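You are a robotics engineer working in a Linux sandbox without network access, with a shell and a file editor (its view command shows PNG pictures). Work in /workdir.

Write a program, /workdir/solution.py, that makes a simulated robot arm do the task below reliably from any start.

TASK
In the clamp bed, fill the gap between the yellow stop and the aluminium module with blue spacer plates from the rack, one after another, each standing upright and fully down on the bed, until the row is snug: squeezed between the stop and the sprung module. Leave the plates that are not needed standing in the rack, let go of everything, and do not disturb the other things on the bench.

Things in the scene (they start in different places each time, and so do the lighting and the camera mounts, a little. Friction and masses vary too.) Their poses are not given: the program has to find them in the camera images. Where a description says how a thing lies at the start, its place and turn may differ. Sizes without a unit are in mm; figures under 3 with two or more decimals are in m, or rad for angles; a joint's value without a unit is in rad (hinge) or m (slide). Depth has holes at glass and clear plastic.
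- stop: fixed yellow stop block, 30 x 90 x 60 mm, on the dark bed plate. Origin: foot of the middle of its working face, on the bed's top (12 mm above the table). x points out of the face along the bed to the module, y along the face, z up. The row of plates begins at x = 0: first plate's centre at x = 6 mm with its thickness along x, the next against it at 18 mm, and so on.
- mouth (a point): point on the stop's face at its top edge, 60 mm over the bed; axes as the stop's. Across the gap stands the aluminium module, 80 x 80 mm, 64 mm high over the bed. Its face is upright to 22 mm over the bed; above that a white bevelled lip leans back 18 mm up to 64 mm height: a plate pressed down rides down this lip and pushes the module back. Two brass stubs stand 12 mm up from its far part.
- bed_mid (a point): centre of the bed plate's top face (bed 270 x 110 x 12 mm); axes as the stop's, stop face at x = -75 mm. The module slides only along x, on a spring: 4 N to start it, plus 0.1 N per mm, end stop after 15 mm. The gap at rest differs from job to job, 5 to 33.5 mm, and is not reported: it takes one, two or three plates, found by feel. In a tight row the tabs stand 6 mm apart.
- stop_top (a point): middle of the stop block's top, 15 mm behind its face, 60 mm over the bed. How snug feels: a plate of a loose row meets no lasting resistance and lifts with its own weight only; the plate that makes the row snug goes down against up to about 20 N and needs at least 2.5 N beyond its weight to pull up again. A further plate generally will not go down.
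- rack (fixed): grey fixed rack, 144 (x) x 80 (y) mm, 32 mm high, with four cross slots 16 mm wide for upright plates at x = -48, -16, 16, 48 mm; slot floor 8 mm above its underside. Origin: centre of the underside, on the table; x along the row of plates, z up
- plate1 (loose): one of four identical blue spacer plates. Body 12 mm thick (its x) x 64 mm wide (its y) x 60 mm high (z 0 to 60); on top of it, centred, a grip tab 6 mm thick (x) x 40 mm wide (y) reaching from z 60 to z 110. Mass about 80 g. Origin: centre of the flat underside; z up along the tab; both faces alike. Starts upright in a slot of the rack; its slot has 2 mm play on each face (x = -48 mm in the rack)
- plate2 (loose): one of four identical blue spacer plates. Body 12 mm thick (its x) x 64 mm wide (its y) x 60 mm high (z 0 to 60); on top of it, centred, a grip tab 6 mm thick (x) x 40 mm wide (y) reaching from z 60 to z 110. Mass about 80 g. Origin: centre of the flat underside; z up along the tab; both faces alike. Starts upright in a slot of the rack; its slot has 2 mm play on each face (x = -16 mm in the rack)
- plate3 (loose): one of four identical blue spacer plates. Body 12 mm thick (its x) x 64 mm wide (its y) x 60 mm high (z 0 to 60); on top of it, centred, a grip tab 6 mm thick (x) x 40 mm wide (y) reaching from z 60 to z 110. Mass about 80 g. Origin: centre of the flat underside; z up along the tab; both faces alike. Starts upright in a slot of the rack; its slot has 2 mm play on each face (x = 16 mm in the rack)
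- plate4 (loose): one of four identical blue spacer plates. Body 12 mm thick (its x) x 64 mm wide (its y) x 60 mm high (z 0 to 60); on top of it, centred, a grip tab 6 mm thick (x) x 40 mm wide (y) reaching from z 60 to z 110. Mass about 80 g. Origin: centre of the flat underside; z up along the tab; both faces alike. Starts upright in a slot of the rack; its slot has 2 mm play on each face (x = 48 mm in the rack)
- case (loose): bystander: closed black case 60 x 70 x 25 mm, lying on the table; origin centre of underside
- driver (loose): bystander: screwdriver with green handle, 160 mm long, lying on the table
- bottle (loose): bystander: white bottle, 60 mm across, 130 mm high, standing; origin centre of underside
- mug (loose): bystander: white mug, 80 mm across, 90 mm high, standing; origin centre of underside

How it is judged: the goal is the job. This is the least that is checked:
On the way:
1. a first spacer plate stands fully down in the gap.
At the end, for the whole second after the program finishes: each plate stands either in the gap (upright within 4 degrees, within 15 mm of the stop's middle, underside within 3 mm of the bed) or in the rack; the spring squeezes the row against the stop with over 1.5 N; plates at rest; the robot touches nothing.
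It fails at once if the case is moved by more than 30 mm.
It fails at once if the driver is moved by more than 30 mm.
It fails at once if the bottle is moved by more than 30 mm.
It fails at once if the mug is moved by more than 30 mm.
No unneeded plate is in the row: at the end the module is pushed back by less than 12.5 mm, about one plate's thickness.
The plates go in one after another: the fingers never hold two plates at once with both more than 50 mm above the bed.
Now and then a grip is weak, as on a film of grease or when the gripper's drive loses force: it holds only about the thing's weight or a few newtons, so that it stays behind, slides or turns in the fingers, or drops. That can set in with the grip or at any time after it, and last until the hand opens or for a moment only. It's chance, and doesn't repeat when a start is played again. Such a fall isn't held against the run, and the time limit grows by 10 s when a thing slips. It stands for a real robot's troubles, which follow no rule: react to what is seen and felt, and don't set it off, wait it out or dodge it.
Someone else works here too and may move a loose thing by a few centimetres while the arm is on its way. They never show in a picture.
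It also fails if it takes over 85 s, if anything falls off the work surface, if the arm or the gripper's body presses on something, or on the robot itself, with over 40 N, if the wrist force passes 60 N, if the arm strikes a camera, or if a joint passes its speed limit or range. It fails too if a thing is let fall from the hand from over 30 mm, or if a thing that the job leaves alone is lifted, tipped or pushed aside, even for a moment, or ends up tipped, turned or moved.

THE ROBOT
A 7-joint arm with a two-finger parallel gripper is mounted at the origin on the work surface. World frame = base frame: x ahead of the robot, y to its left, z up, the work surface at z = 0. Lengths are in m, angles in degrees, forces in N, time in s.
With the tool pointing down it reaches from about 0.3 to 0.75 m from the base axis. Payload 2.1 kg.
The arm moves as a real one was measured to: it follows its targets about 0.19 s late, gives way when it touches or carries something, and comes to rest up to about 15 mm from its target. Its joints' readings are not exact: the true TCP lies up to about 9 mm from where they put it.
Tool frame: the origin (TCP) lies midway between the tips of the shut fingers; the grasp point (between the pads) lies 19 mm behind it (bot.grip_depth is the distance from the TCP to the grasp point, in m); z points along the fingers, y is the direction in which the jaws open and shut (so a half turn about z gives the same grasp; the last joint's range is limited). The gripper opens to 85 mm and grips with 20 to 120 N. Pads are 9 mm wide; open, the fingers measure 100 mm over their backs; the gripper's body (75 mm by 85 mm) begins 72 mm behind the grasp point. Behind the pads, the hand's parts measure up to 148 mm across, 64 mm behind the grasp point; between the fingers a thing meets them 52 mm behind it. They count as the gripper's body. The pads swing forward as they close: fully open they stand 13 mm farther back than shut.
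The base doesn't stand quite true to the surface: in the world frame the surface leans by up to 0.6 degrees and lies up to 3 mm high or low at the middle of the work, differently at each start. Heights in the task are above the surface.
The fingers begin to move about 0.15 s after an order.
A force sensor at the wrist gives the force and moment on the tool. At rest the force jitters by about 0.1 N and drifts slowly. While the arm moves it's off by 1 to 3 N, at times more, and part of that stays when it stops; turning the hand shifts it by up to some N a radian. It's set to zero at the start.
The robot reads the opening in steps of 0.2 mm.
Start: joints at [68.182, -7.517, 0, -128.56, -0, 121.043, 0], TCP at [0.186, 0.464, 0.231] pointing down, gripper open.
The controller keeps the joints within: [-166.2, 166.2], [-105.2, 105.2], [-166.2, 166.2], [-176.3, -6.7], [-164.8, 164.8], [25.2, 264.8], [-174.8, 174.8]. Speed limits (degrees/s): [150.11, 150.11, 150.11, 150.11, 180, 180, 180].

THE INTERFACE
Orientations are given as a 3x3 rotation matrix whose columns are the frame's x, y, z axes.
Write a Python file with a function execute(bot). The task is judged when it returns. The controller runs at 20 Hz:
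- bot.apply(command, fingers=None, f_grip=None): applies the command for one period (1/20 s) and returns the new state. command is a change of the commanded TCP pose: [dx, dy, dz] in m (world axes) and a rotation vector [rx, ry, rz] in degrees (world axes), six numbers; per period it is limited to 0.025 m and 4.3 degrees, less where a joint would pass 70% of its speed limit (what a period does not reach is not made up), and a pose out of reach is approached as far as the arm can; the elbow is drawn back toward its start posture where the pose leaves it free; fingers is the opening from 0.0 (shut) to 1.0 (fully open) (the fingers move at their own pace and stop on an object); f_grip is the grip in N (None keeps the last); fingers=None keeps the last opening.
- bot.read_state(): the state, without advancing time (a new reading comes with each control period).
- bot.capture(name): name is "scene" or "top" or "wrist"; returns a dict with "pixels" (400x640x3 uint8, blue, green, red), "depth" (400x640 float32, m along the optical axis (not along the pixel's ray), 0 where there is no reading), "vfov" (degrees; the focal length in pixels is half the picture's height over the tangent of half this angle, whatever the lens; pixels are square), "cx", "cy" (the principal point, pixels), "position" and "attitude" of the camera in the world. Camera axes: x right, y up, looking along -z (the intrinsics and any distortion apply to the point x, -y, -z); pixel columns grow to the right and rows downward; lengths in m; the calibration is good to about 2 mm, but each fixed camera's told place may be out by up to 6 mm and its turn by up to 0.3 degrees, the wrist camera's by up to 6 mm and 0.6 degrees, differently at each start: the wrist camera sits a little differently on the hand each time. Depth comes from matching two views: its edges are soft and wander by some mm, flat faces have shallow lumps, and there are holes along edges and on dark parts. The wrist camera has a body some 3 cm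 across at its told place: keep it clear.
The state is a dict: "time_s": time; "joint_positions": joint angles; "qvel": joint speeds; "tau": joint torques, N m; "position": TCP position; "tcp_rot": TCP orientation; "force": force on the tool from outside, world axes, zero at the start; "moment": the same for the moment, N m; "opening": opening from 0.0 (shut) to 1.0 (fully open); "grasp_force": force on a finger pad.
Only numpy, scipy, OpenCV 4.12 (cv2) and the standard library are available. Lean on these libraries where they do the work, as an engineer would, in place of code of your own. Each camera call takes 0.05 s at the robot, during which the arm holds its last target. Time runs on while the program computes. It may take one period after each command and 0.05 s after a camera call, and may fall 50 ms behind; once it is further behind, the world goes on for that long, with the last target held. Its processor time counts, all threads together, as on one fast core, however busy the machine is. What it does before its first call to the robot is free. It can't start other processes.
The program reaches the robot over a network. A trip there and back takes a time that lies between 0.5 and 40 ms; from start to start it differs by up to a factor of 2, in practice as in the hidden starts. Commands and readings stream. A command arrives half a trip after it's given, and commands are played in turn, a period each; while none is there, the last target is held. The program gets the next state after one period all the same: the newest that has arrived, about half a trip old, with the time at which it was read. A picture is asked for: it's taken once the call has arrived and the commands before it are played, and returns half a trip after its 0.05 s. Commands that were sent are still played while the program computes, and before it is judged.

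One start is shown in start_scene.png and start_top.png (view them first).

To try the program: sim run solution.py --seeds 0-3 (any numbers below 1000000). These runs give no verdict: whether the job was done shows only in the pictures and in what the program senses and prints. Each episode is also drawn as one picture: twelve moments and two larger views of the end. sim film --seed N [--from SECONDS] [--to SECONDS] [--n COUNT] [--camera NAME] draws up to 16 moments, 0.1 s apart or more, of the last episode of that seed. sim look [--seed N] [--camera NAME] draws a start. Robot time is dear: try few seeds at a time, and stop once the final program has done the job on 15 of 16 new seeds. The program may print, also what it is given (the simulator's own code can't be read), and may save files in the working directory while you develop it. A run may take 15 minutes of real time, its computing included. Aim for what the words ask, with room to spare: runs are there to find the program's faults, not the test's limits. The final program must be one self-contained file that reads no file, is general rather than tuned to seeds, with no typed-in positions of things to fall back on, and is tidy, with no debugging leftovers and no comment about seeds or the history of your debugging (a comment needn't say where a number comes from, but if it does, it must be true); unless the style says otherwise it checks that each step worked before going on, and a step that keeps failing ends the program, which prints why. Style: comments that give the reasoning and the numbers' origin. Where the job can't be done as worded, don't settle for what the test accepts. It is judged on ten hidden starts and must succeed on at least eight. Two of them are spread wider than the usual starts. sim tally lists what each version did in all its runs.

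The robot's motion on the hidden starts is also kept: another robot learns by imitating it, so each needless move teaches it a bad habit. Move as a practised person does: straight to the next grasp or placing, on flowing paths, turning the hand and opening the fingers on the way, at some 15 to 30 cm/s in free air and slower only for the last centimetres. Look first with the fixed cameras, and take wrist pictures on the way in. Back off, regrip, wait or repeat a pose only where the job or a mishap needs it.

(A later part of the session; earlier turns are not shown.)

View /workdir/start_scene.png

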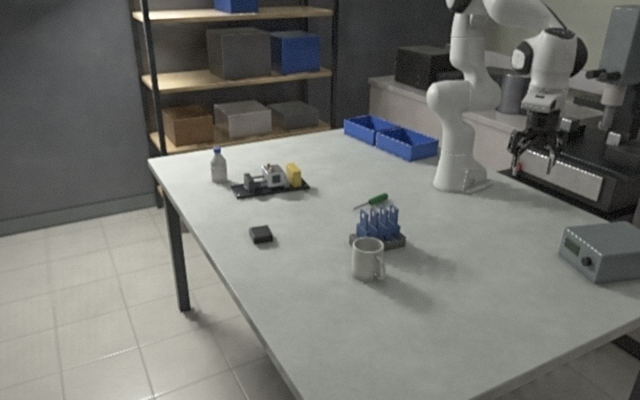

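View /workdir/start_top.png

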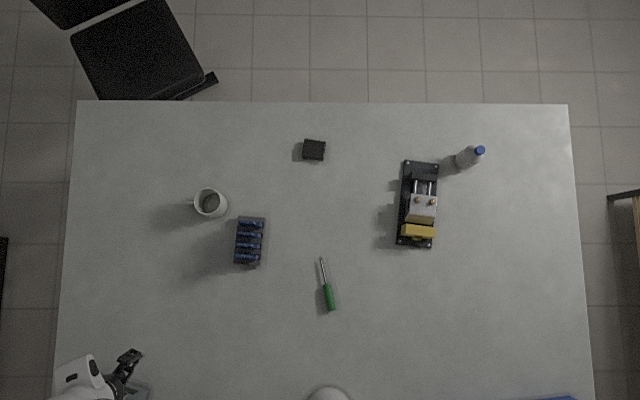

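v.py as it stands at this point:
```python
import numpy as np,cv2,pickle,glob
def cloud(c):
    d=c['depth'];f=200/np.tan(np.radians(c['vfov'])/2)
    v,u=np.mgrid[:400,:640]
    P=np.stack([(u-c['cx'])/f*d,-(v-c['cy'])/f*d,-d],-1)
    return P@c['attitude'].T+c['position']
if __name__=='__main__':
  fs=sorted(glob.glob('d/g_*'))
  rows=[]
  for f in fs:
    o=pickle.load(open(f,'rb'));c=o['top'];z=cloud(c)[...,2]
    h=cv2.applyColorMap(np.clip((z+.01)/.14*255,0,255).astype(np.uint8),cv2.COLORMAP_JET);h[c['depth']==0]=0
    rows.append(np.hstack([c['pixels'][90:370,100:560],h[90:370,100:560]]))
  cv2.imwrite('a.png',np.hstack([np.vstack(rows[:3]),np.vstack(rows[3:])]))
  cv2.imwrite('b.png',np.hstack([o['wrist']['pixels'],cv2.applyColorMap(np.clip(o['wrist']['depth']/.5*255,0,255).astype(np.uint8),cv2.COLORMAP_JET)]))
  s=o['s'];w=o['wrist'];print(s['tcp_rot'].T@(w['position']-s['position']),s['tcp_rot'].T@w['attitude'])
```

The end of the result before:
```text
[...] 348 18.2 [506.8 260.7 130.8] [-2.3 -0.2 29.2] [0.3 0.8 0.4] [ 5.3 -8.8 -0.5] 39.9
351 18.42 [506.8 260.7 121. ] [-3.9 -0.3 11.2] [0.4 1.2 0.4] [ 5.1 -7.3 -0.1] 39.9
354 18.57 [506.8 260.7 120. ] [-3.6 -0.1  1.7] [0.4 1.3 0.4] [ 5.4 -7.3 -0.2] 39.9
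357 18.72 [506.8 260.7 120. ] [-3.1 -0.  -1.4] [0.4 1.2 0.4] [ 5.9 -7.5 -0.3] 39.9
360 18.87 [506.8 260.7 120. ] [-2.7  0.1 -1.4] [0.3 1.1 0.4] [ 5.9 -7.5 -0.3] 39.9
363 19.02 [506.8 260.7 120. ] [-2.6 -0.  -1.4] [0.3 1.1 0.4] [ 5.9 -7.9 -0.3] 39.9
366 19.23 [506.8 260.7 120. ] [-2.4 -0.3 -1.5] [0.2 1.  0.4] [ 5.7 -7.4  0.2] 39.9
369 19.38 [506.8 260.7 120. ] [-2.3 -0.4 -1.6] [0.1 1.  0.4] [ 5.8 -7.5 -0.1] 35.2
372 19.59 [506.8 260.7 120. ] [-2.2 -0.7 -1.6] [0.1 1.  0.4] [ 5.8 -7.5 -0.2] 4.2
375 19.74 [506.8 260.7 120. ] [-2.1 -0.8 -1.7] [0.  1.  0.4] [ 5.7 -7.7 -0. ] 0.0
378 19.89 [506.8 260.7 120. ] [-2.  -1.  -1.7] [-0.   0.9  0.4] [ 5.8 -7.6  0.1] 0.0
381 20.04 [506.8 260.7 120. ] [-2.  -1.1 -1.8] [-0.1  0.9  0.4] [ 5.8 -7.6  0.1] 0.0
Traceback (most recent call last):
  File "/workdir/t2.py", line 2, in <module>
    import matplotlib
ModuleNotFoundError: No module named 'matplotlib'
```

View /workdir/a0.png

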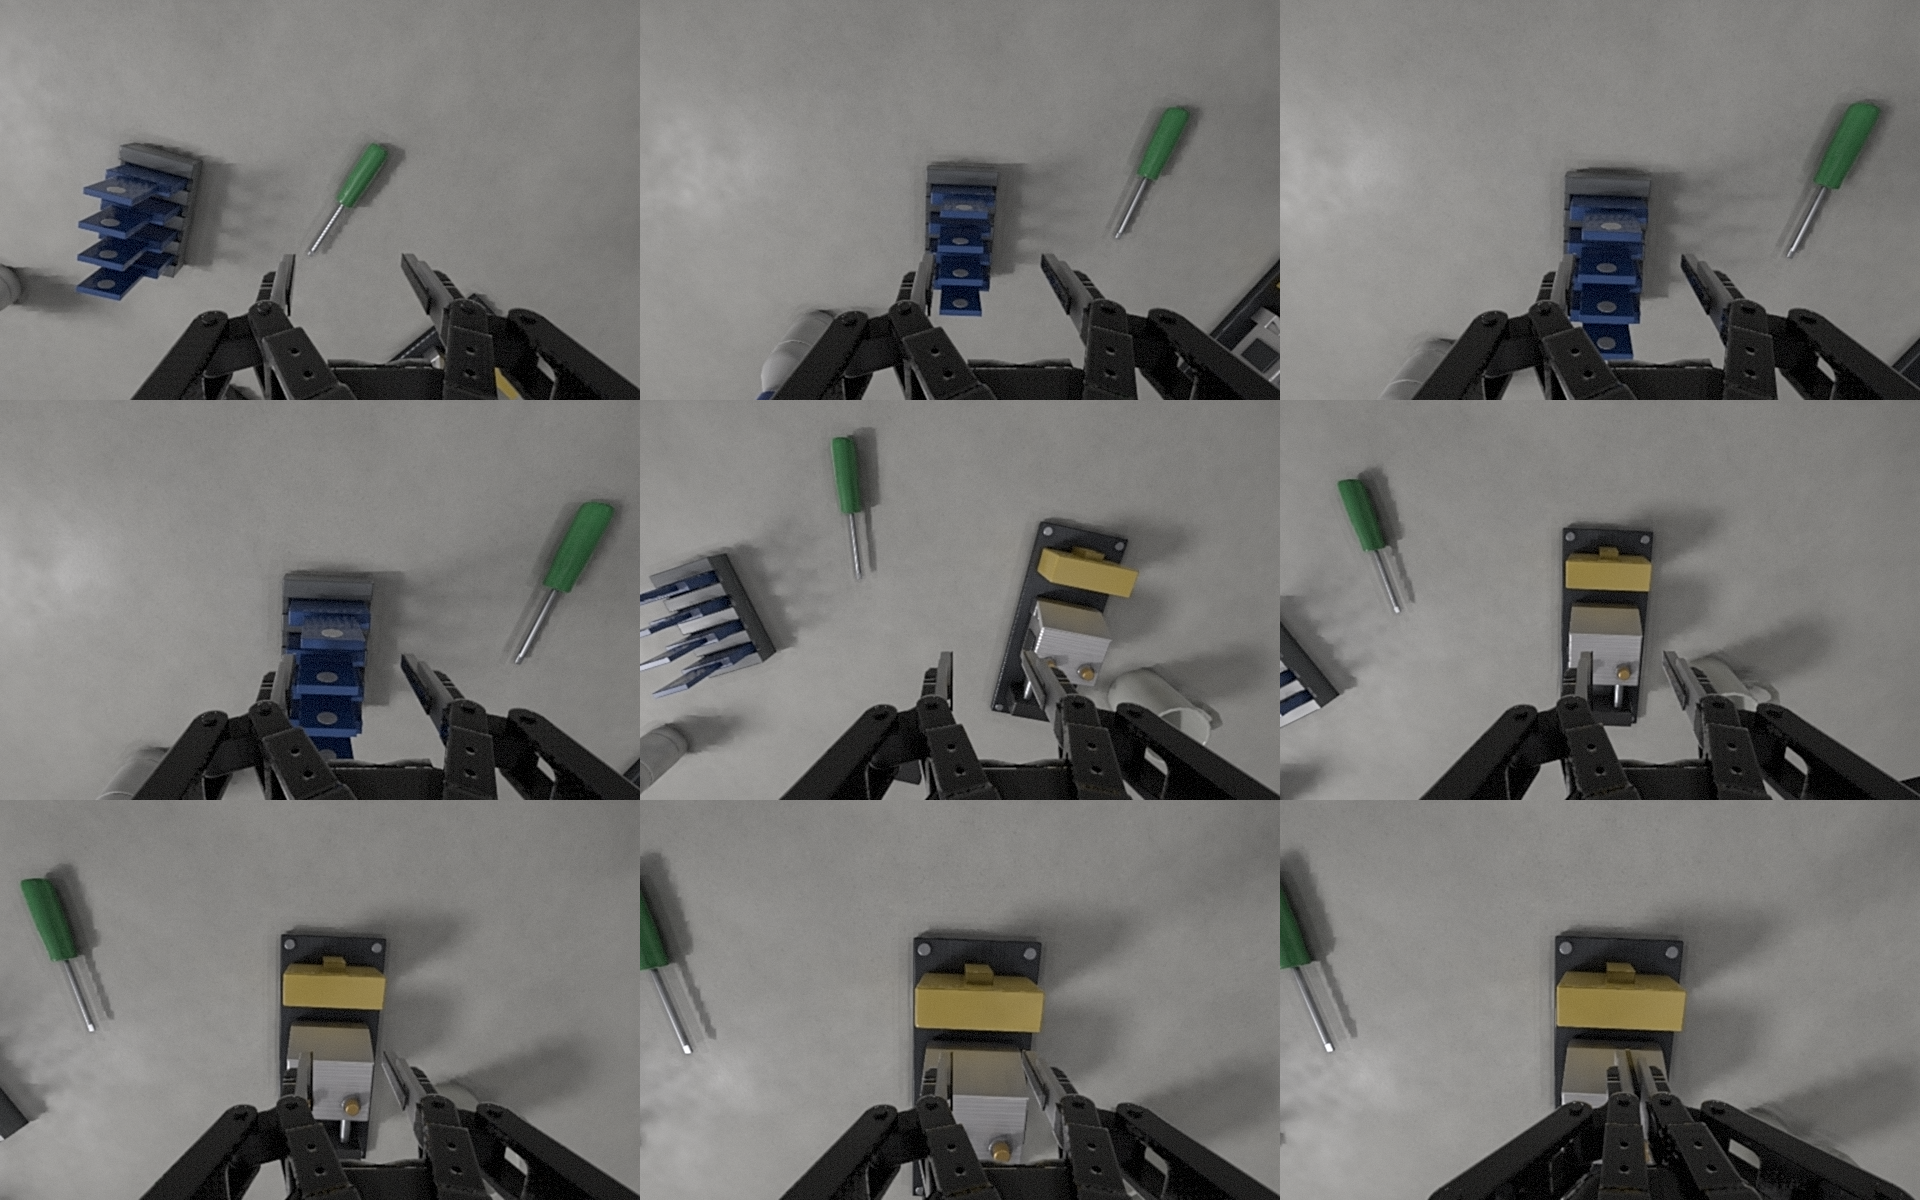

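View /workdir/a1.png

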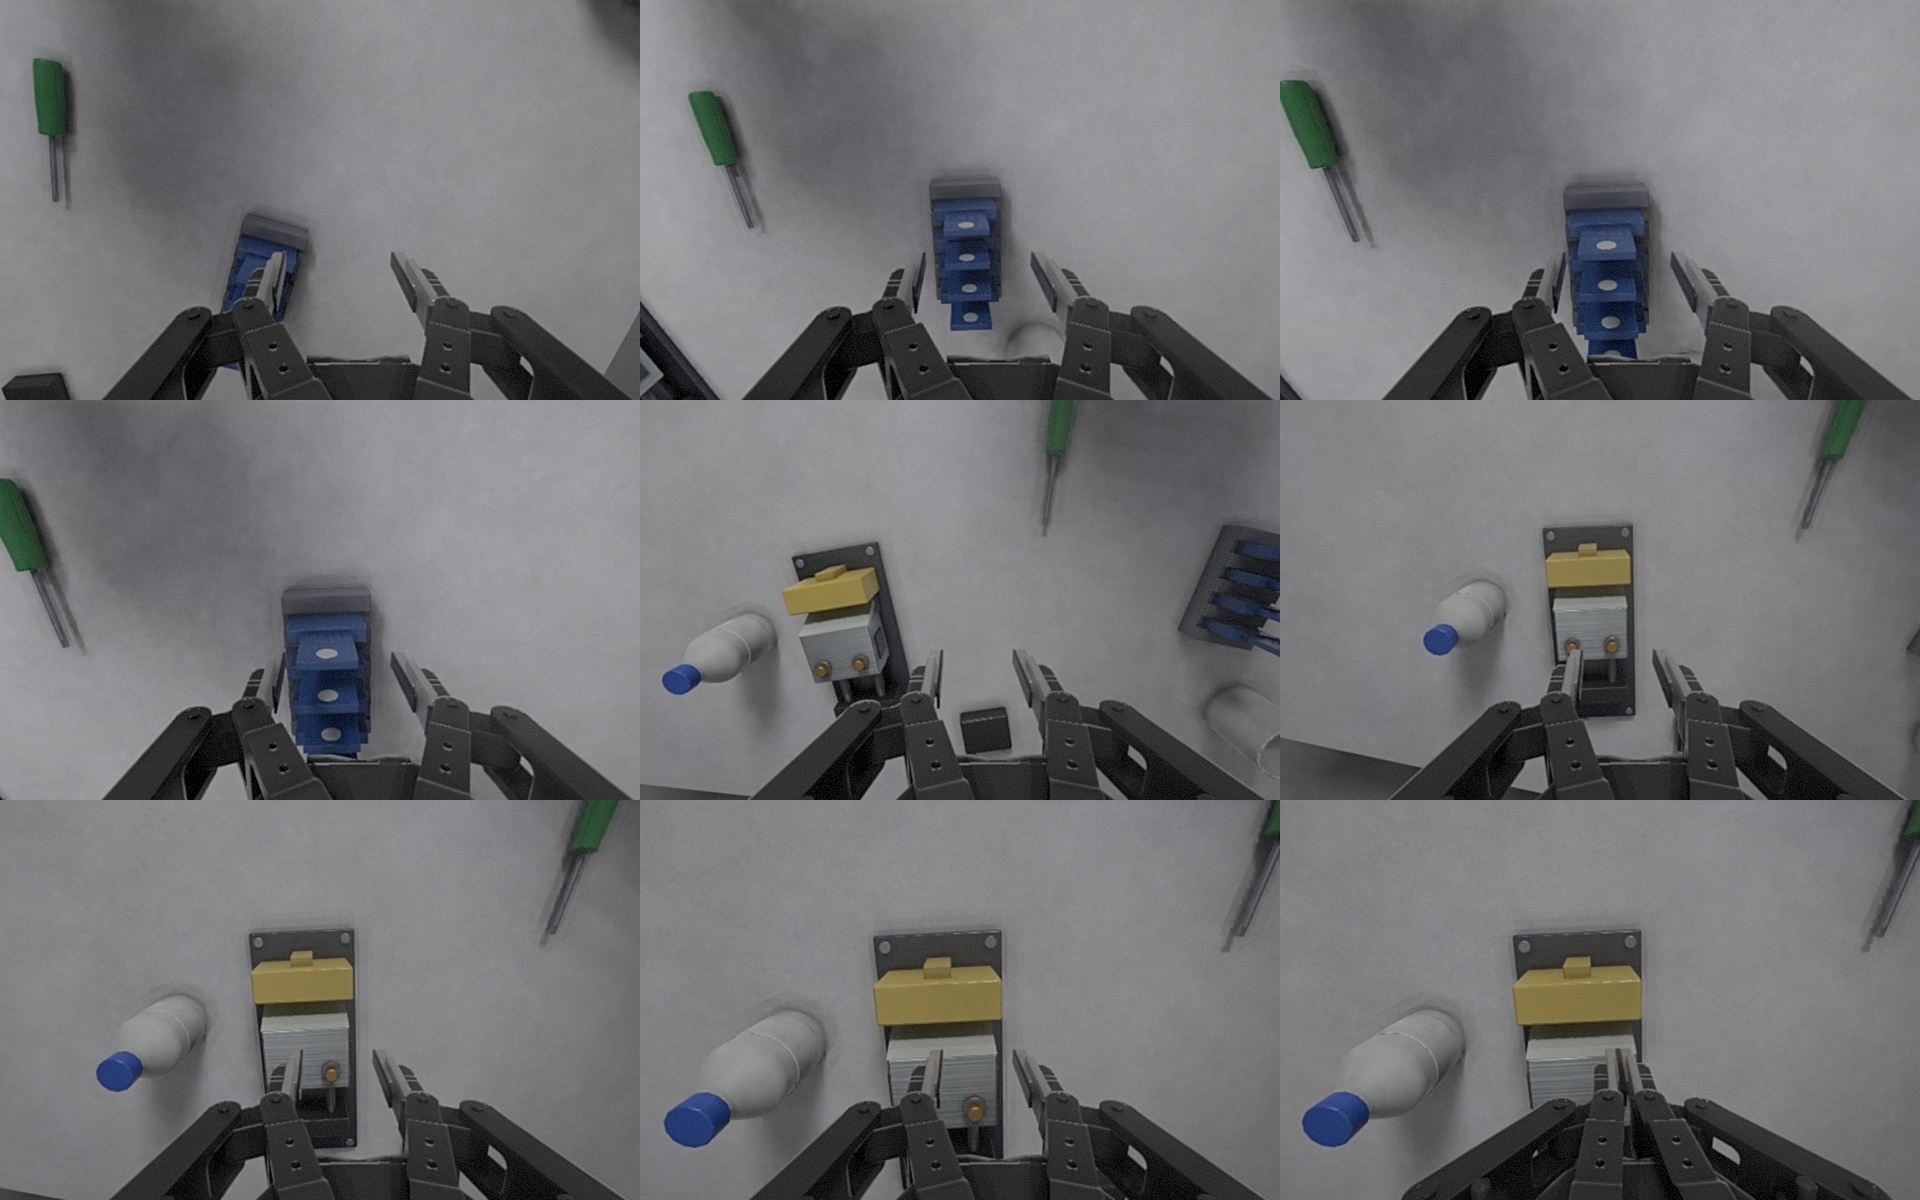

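```bash
cd /workdir; cat > t3.py <<'E'
from v import *
rows=[]
for j,f in enumerate(sorted(glob.glob('d/s_*'))):
    log,caps=pickle.load(open(f,'rb'))
    r1=[];r2=[]
    for n,c,s in caps:
        if n in('rack21','rack135','bed18','shut'):
            z=cloud(c)[...,2]
            h=cv2.applyColorMap(np.clip((z+.01)/.17*255,0,255).astype(np.uint8),cv2.COLORMAP_TURBO);h[c['depth']==0]=0
            f=lambda a:cv2.resize(a[160:340,240:450],None,fx=2.4,fy=2.4,interpolation=cv2.INTER_NEAREST)
            r1.append(f(cv2.convertScaleAbs(c['pixels'],alpha=1.5)));r2.append(f(h))
    rows+=[np.hstack(r1),np.hstack(r2)]
cv2.imwrite('a.png',np.vstack(rows))
# finger clouds in tool frame
rows=[]
for j,f in enumerate(sorted(glob.glob('d/s_*'))):
    log,caps=pickle.load(open(f,'rb'))
    r=[]
    for n,c,s in caps:
        if n in('start','rack21','bed24','shut'):
            P=(cloud(c)-s['position'])@s['tcp_rot'];m=(c['depth']>0)&(P[...,2]<.02);Q=P[m]
            im=np.zeros((720,480,3),np.uint8)
            for k in range(-80,81,10):
                cv2.line(im,(240+k*3,0),(240+k*3,720),(50,50,50) if k else (0,0,160));cv2.line(im,(0,300+k*3),(480,300+k*3),(50,50,50) if k else (0,0,160)) if k<=20 else 0
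            for k in range(-40,41,10): cv2.line(im,(0,560+k*3),(480,560+k*3),(50,50,50) if k else (0,0,160))
            for q in Q:
                u,v=int(240+q[1]*3000),int(300+q[2]*3000)
                if 0<=u<480 and 0<=v<400: im[v,u]=255
                v=int(560+q[0]*3000)
                if 0<=u<480 and 400<=v<720 and q[2]>-.055: im[v,u]=(0,255,0)
            r.append(im)
    rows.append(np.hstack(r))
cv2.imwrite('b.png',np.vstack(rows))
E
python3 t3.py
```

View /workdir/a.png

View /workdir/b.png

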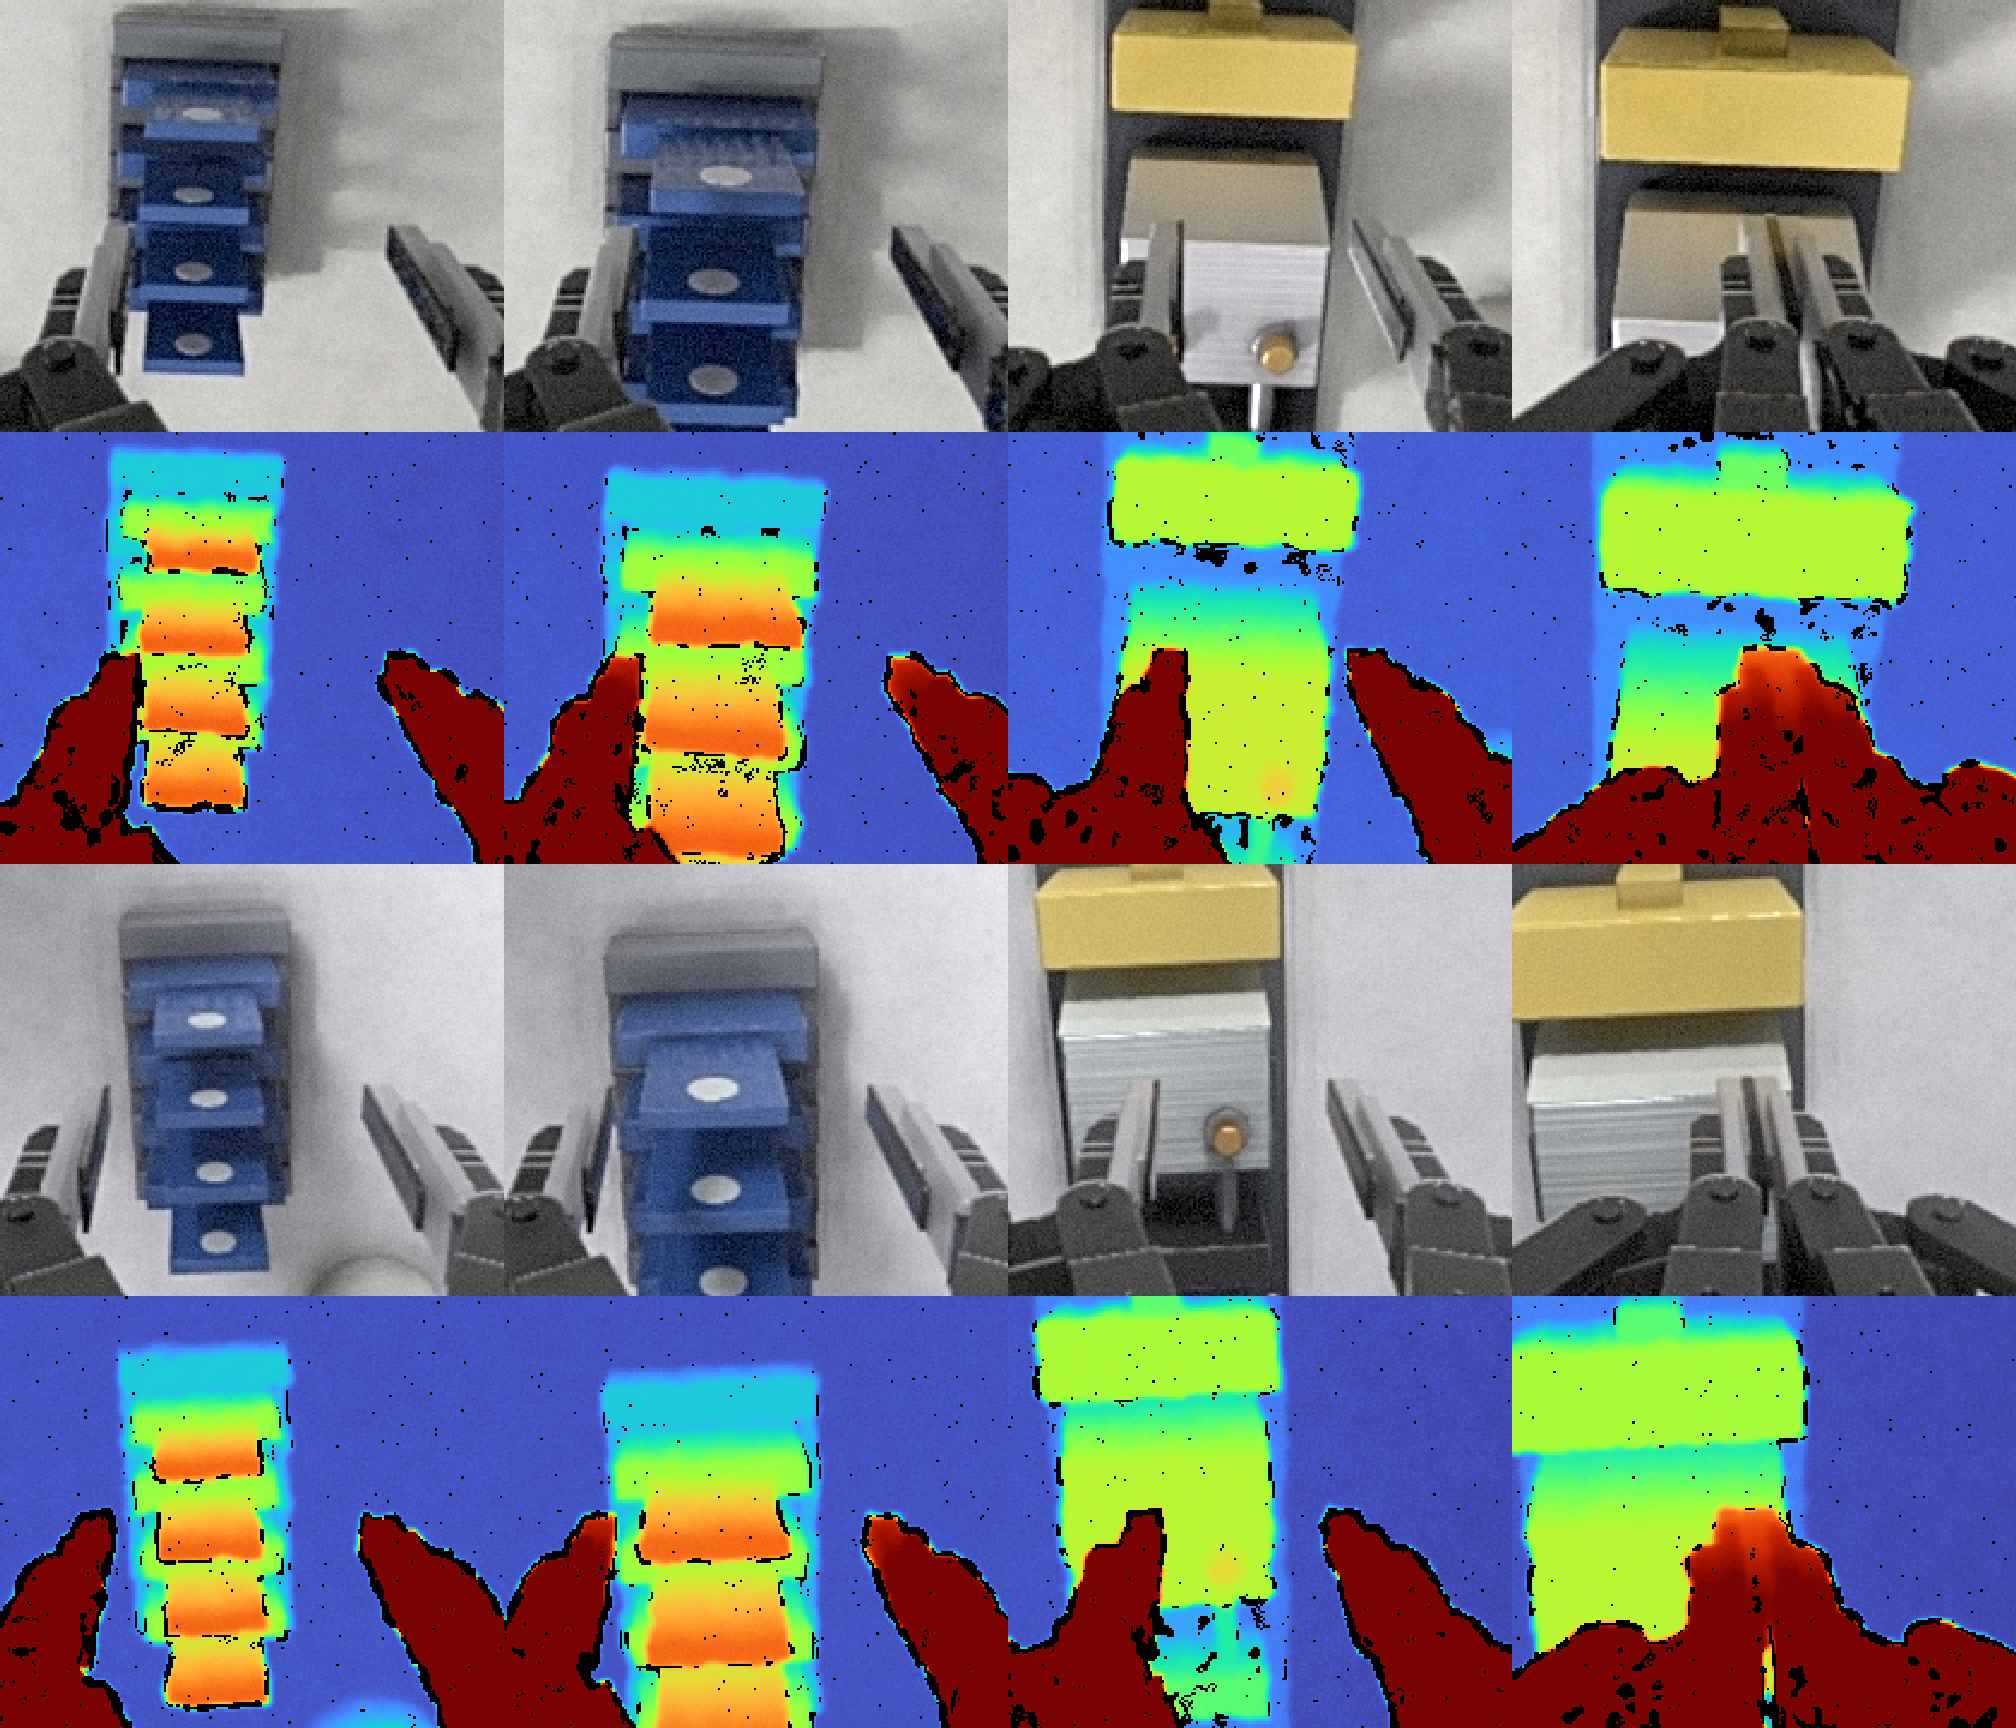

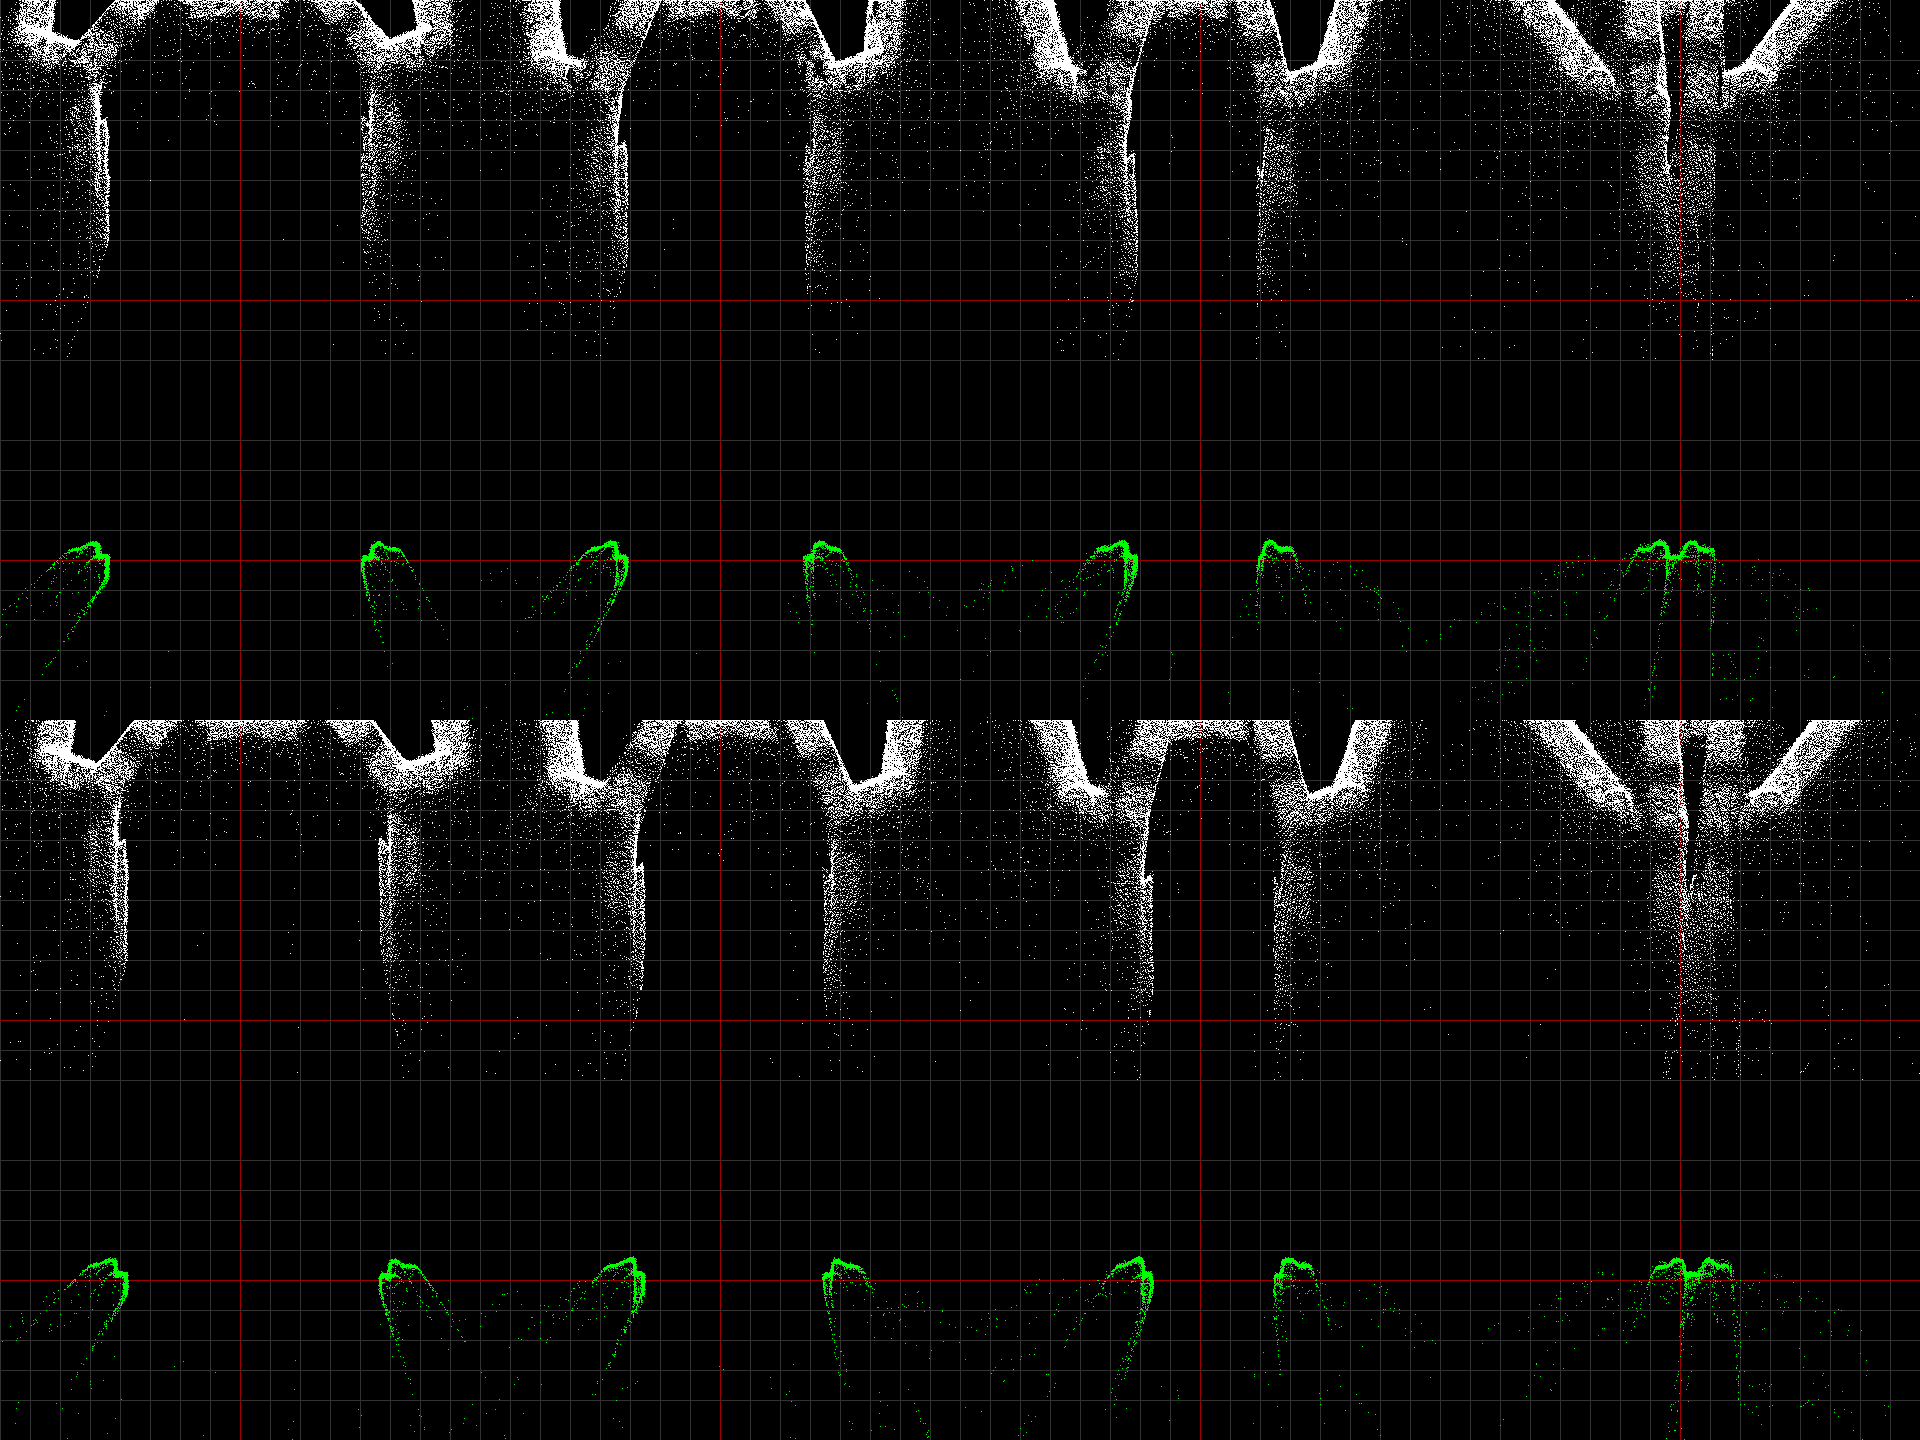

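```bash
cd /workdir; cat > t4.py <<'E'
from v import *
np.set_printoptions(precision=2,suppress=True,linewidth=200)
rows=[]
for j,f in enumerate(sorted(glob.glob('d/s_*'))):
    log,caps=pickle.load(open(f,'rb'))
    D={n:(c,s) for n,c,s in caps};r=[]
    for n,c,s in caps[1:]:
        P=cloud(c);m=(c['depth']>0)&(abs(P[...,2])<.009);Q=P[m][::7]-[*s['position'][:2],0];A=np.c_[Q[:,:2],np.ones(len(Q))];k=np.linalg.lstsq(A,Q[:,2],rcond=None)[0]
        print(n,s['tcp_rot'].T@(c['position']-s['position'])*1e3,'plane',np.degrees(k[:2]),round(k[2]*1e3,1),round(np.std(A@k-Q[:,2])*1e3,2))
    for names in (('rack21_mv','rack21','rack135'),('bed24_mv','bed24','bed12')):
        s=D[names[-1]][1];R=s['tcp_rot'];a=R[:,0]*[1,1,0];b=np.cross([0,0,1],a)
        im=np.zeros((900,960,3),np.uint8)
        for k in range(-200,200,10):
            cv2.line(im,(300+k*6,0),(300+k*6,900),(50,50,50));cv2.line(im,(0,800-k*6),(960,800-k*6),(50,50,50))
        for n,col in zip(names,[(0,0,255),(0,255,0),(255,200,100)]):
            c=D[n][0];Q=cloud(c)[c['depth']>0]-[*s['position'][:2],0];Q=Q[(abs(Q@b-.005)<.010)&(Q[:,2]<.128)]
            u=(300+Q@a*6000).astype(int);v=(800-Q[:,2]*6000).astype(int);m=(u>=0)&(u<960)&(v>=0)&(v<900);im[v[m],u[m]]=col
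        r.append(im)
    rows.append(np.hstack(r))
cv2.imwrite('a.png',cv2.dilate(np.vstack(rows),np.ones((2,2))))
for f in sorted(glob.glob('d/g_*')):
    o=pickle.load(open(f,'rb'));c,s=o['wrist'],o['s']
    P=(cloud(c)-s['position'])@s['tcp_rot'];Q=P[(c['depth']>0)&(P[...,2]<-.022)&(P[...,2]>-.05)&(abs(P[...,0])<.02)]*1e3
    L,Rr=Q[Q[:,1]<0],Q[Q[:,1]>0]
    print([np.percentile(q[:,0],[5,15,50,90,95]) for q in(L,Rr)],np.percentile(L[:,1],95),np.percentile(Rr[:,1],5))
E
python3 t4.py
```

View /workdir/a.png

```text
start [ -78.65   16.36 -172.05] plane [0.61 0.52] 9.1 0.8
rack21_mv [ -79.28   18.93 -172.08] plane [ 0.67 -0.05] 6.3 0.81
rack21 [ -78.66   16.36 -172.06] plane [ 0.56 -0.44] 5.7 0.84
rack15_mv [ -78.59   16.37 -170.99] plane [ 0.56 -0.46] 5.7 0.82
rack15 [ -78.65   16.36 -172.06] plane [ 0.56 -0.47] 5.7 0.77
rack135_mv [ -78.65   16.35 -171.84] plane [ 0.56 -0.47] 5.7 0.78
rack135 [ -78.65   16.36 -172.06] plane [ 0.56 -0.48] 5.7 0.76
bed24_mv [ -78.75   13.63 -172.1 ] plane [ 0.37 -0.09] 8.0 0.76
bed24 [ -78.65   16.35 -172.05] plane [ 0.3  -0.05] 8.2 0.73
bed18_mv [ -78.57   16.32 -171.06] plane [ 0.33 -0.05] 8.1 0.72
bed18 [ -78.64   16.36 -172.05] plane [ 0.36 -0.06] 8.0 0.7
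bed12_mv [ -78.66   16.38 -170.98] plane [ 0.37 -0.08] 8.0 0.68
bed12 [ -78.64   16.36 -172.05] plane [ 0.41 -0.09] 7.9 0.67
shut_mv [ -78.64   16.36 -172.05] plane [ 0.4  -0.09] 7.9 0.67
shut [ -78.64   16.36 -172.05] plane [ 0.39 -0.09] 8.0 0.66
start [ -78.65   16.36 -172.06] plane [0.01 0.38] 7.7 0.81
rack21_mv [ -77.96   16.98 -171.92] plane [0.17 0.12] 6.2 0.84
rack21 [ -78.64   16.36 -172.06] plane [ 0.18 -0.03] 5.8 0.83
rack15_mv [ -78.59   16.3  -170.97] plane [ 0.17 -0.05] 5.6 0.8
rack15 [ -78.65   16.35 -172.06] plane [ 0.17 -0.05] 5.5 0.77
rack135_mv [ -78.67   16.37 -171.87] plane [ 0.17 -0.06] 5.5 0.76
rack135 [ -78.65   16.35 -172.05] plane [ 0.18 -0.05] 5.5 0.75
bed24_mv [ -78.43   19.25 -172.07] plane [ 0.16 -0.45] 5.3 0.91
bed24 [ -78.65   16.37 -172.03] plane [ 0.1  -0.64] 5.3 0.96
bed18_mv [ -78.58   16.39 -171.05] plane [ 0.11 -0.64] 5.1 0.89
bed18 [ -78.64   16.36 -172.04] plane [ 0.12 -0.65] 4.9 0.83
bed12_mv [ -78.67   16.34 -170.98] plane [ 0.13 -0.66] 4.8 0.8
bed12 [ -78.64   16.35 -172.05] plane [ 0.14 -0.68] 4.6 0.77
shut_mv [ -78.65   16.36 -172.06] plane [ 0.15 -0.68] 4.6 0.78
shut [ -78.65   16.36 -172.05] plane [ 0.14 -0.68] 4.5 0.77
[array([-8.67, -7.09, -4.17,  3.14,  8.7 ]), array([-9.35, -8.52, -4.87,  2.22,  9.67])] -42.155719877666016 42.83104074899454
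[array([-5.15, -4.08, -1.06,  5.9 ,  9.51]), array([-5.25, -4.57, -1.09,  3.58,  8.07])] -43.893046742533116 40.908510589028246
[array([-6.35, -5.2 , -1.72,  4.96,  9.11]), array([-6.03, -5.2 , -1.69,  3.57,  7.82])] -37.73280070517876 46.891485427007495
[array([-3.82, -2.75,  0.63,  7.39, 10.95]), array([-3.9 , -3.28, -0.07,  5.06, 11.22])] -42.882567356073615 42.123695831398706
[array([-9.95, -8.94, -5.45,  1.21,  6.82]), array([-9.58, -8.91, -5.75,  0.79,  6.23])] -42.06742971021707 42.94236674704531
[array([-12.49, -11.5 ,  -7.8 ,  -1.13,   4.22]), array([-13.  , -12.29,  -8.84,  -0.15,   5.51])] -43.502139186874466 41.54721047521683
```

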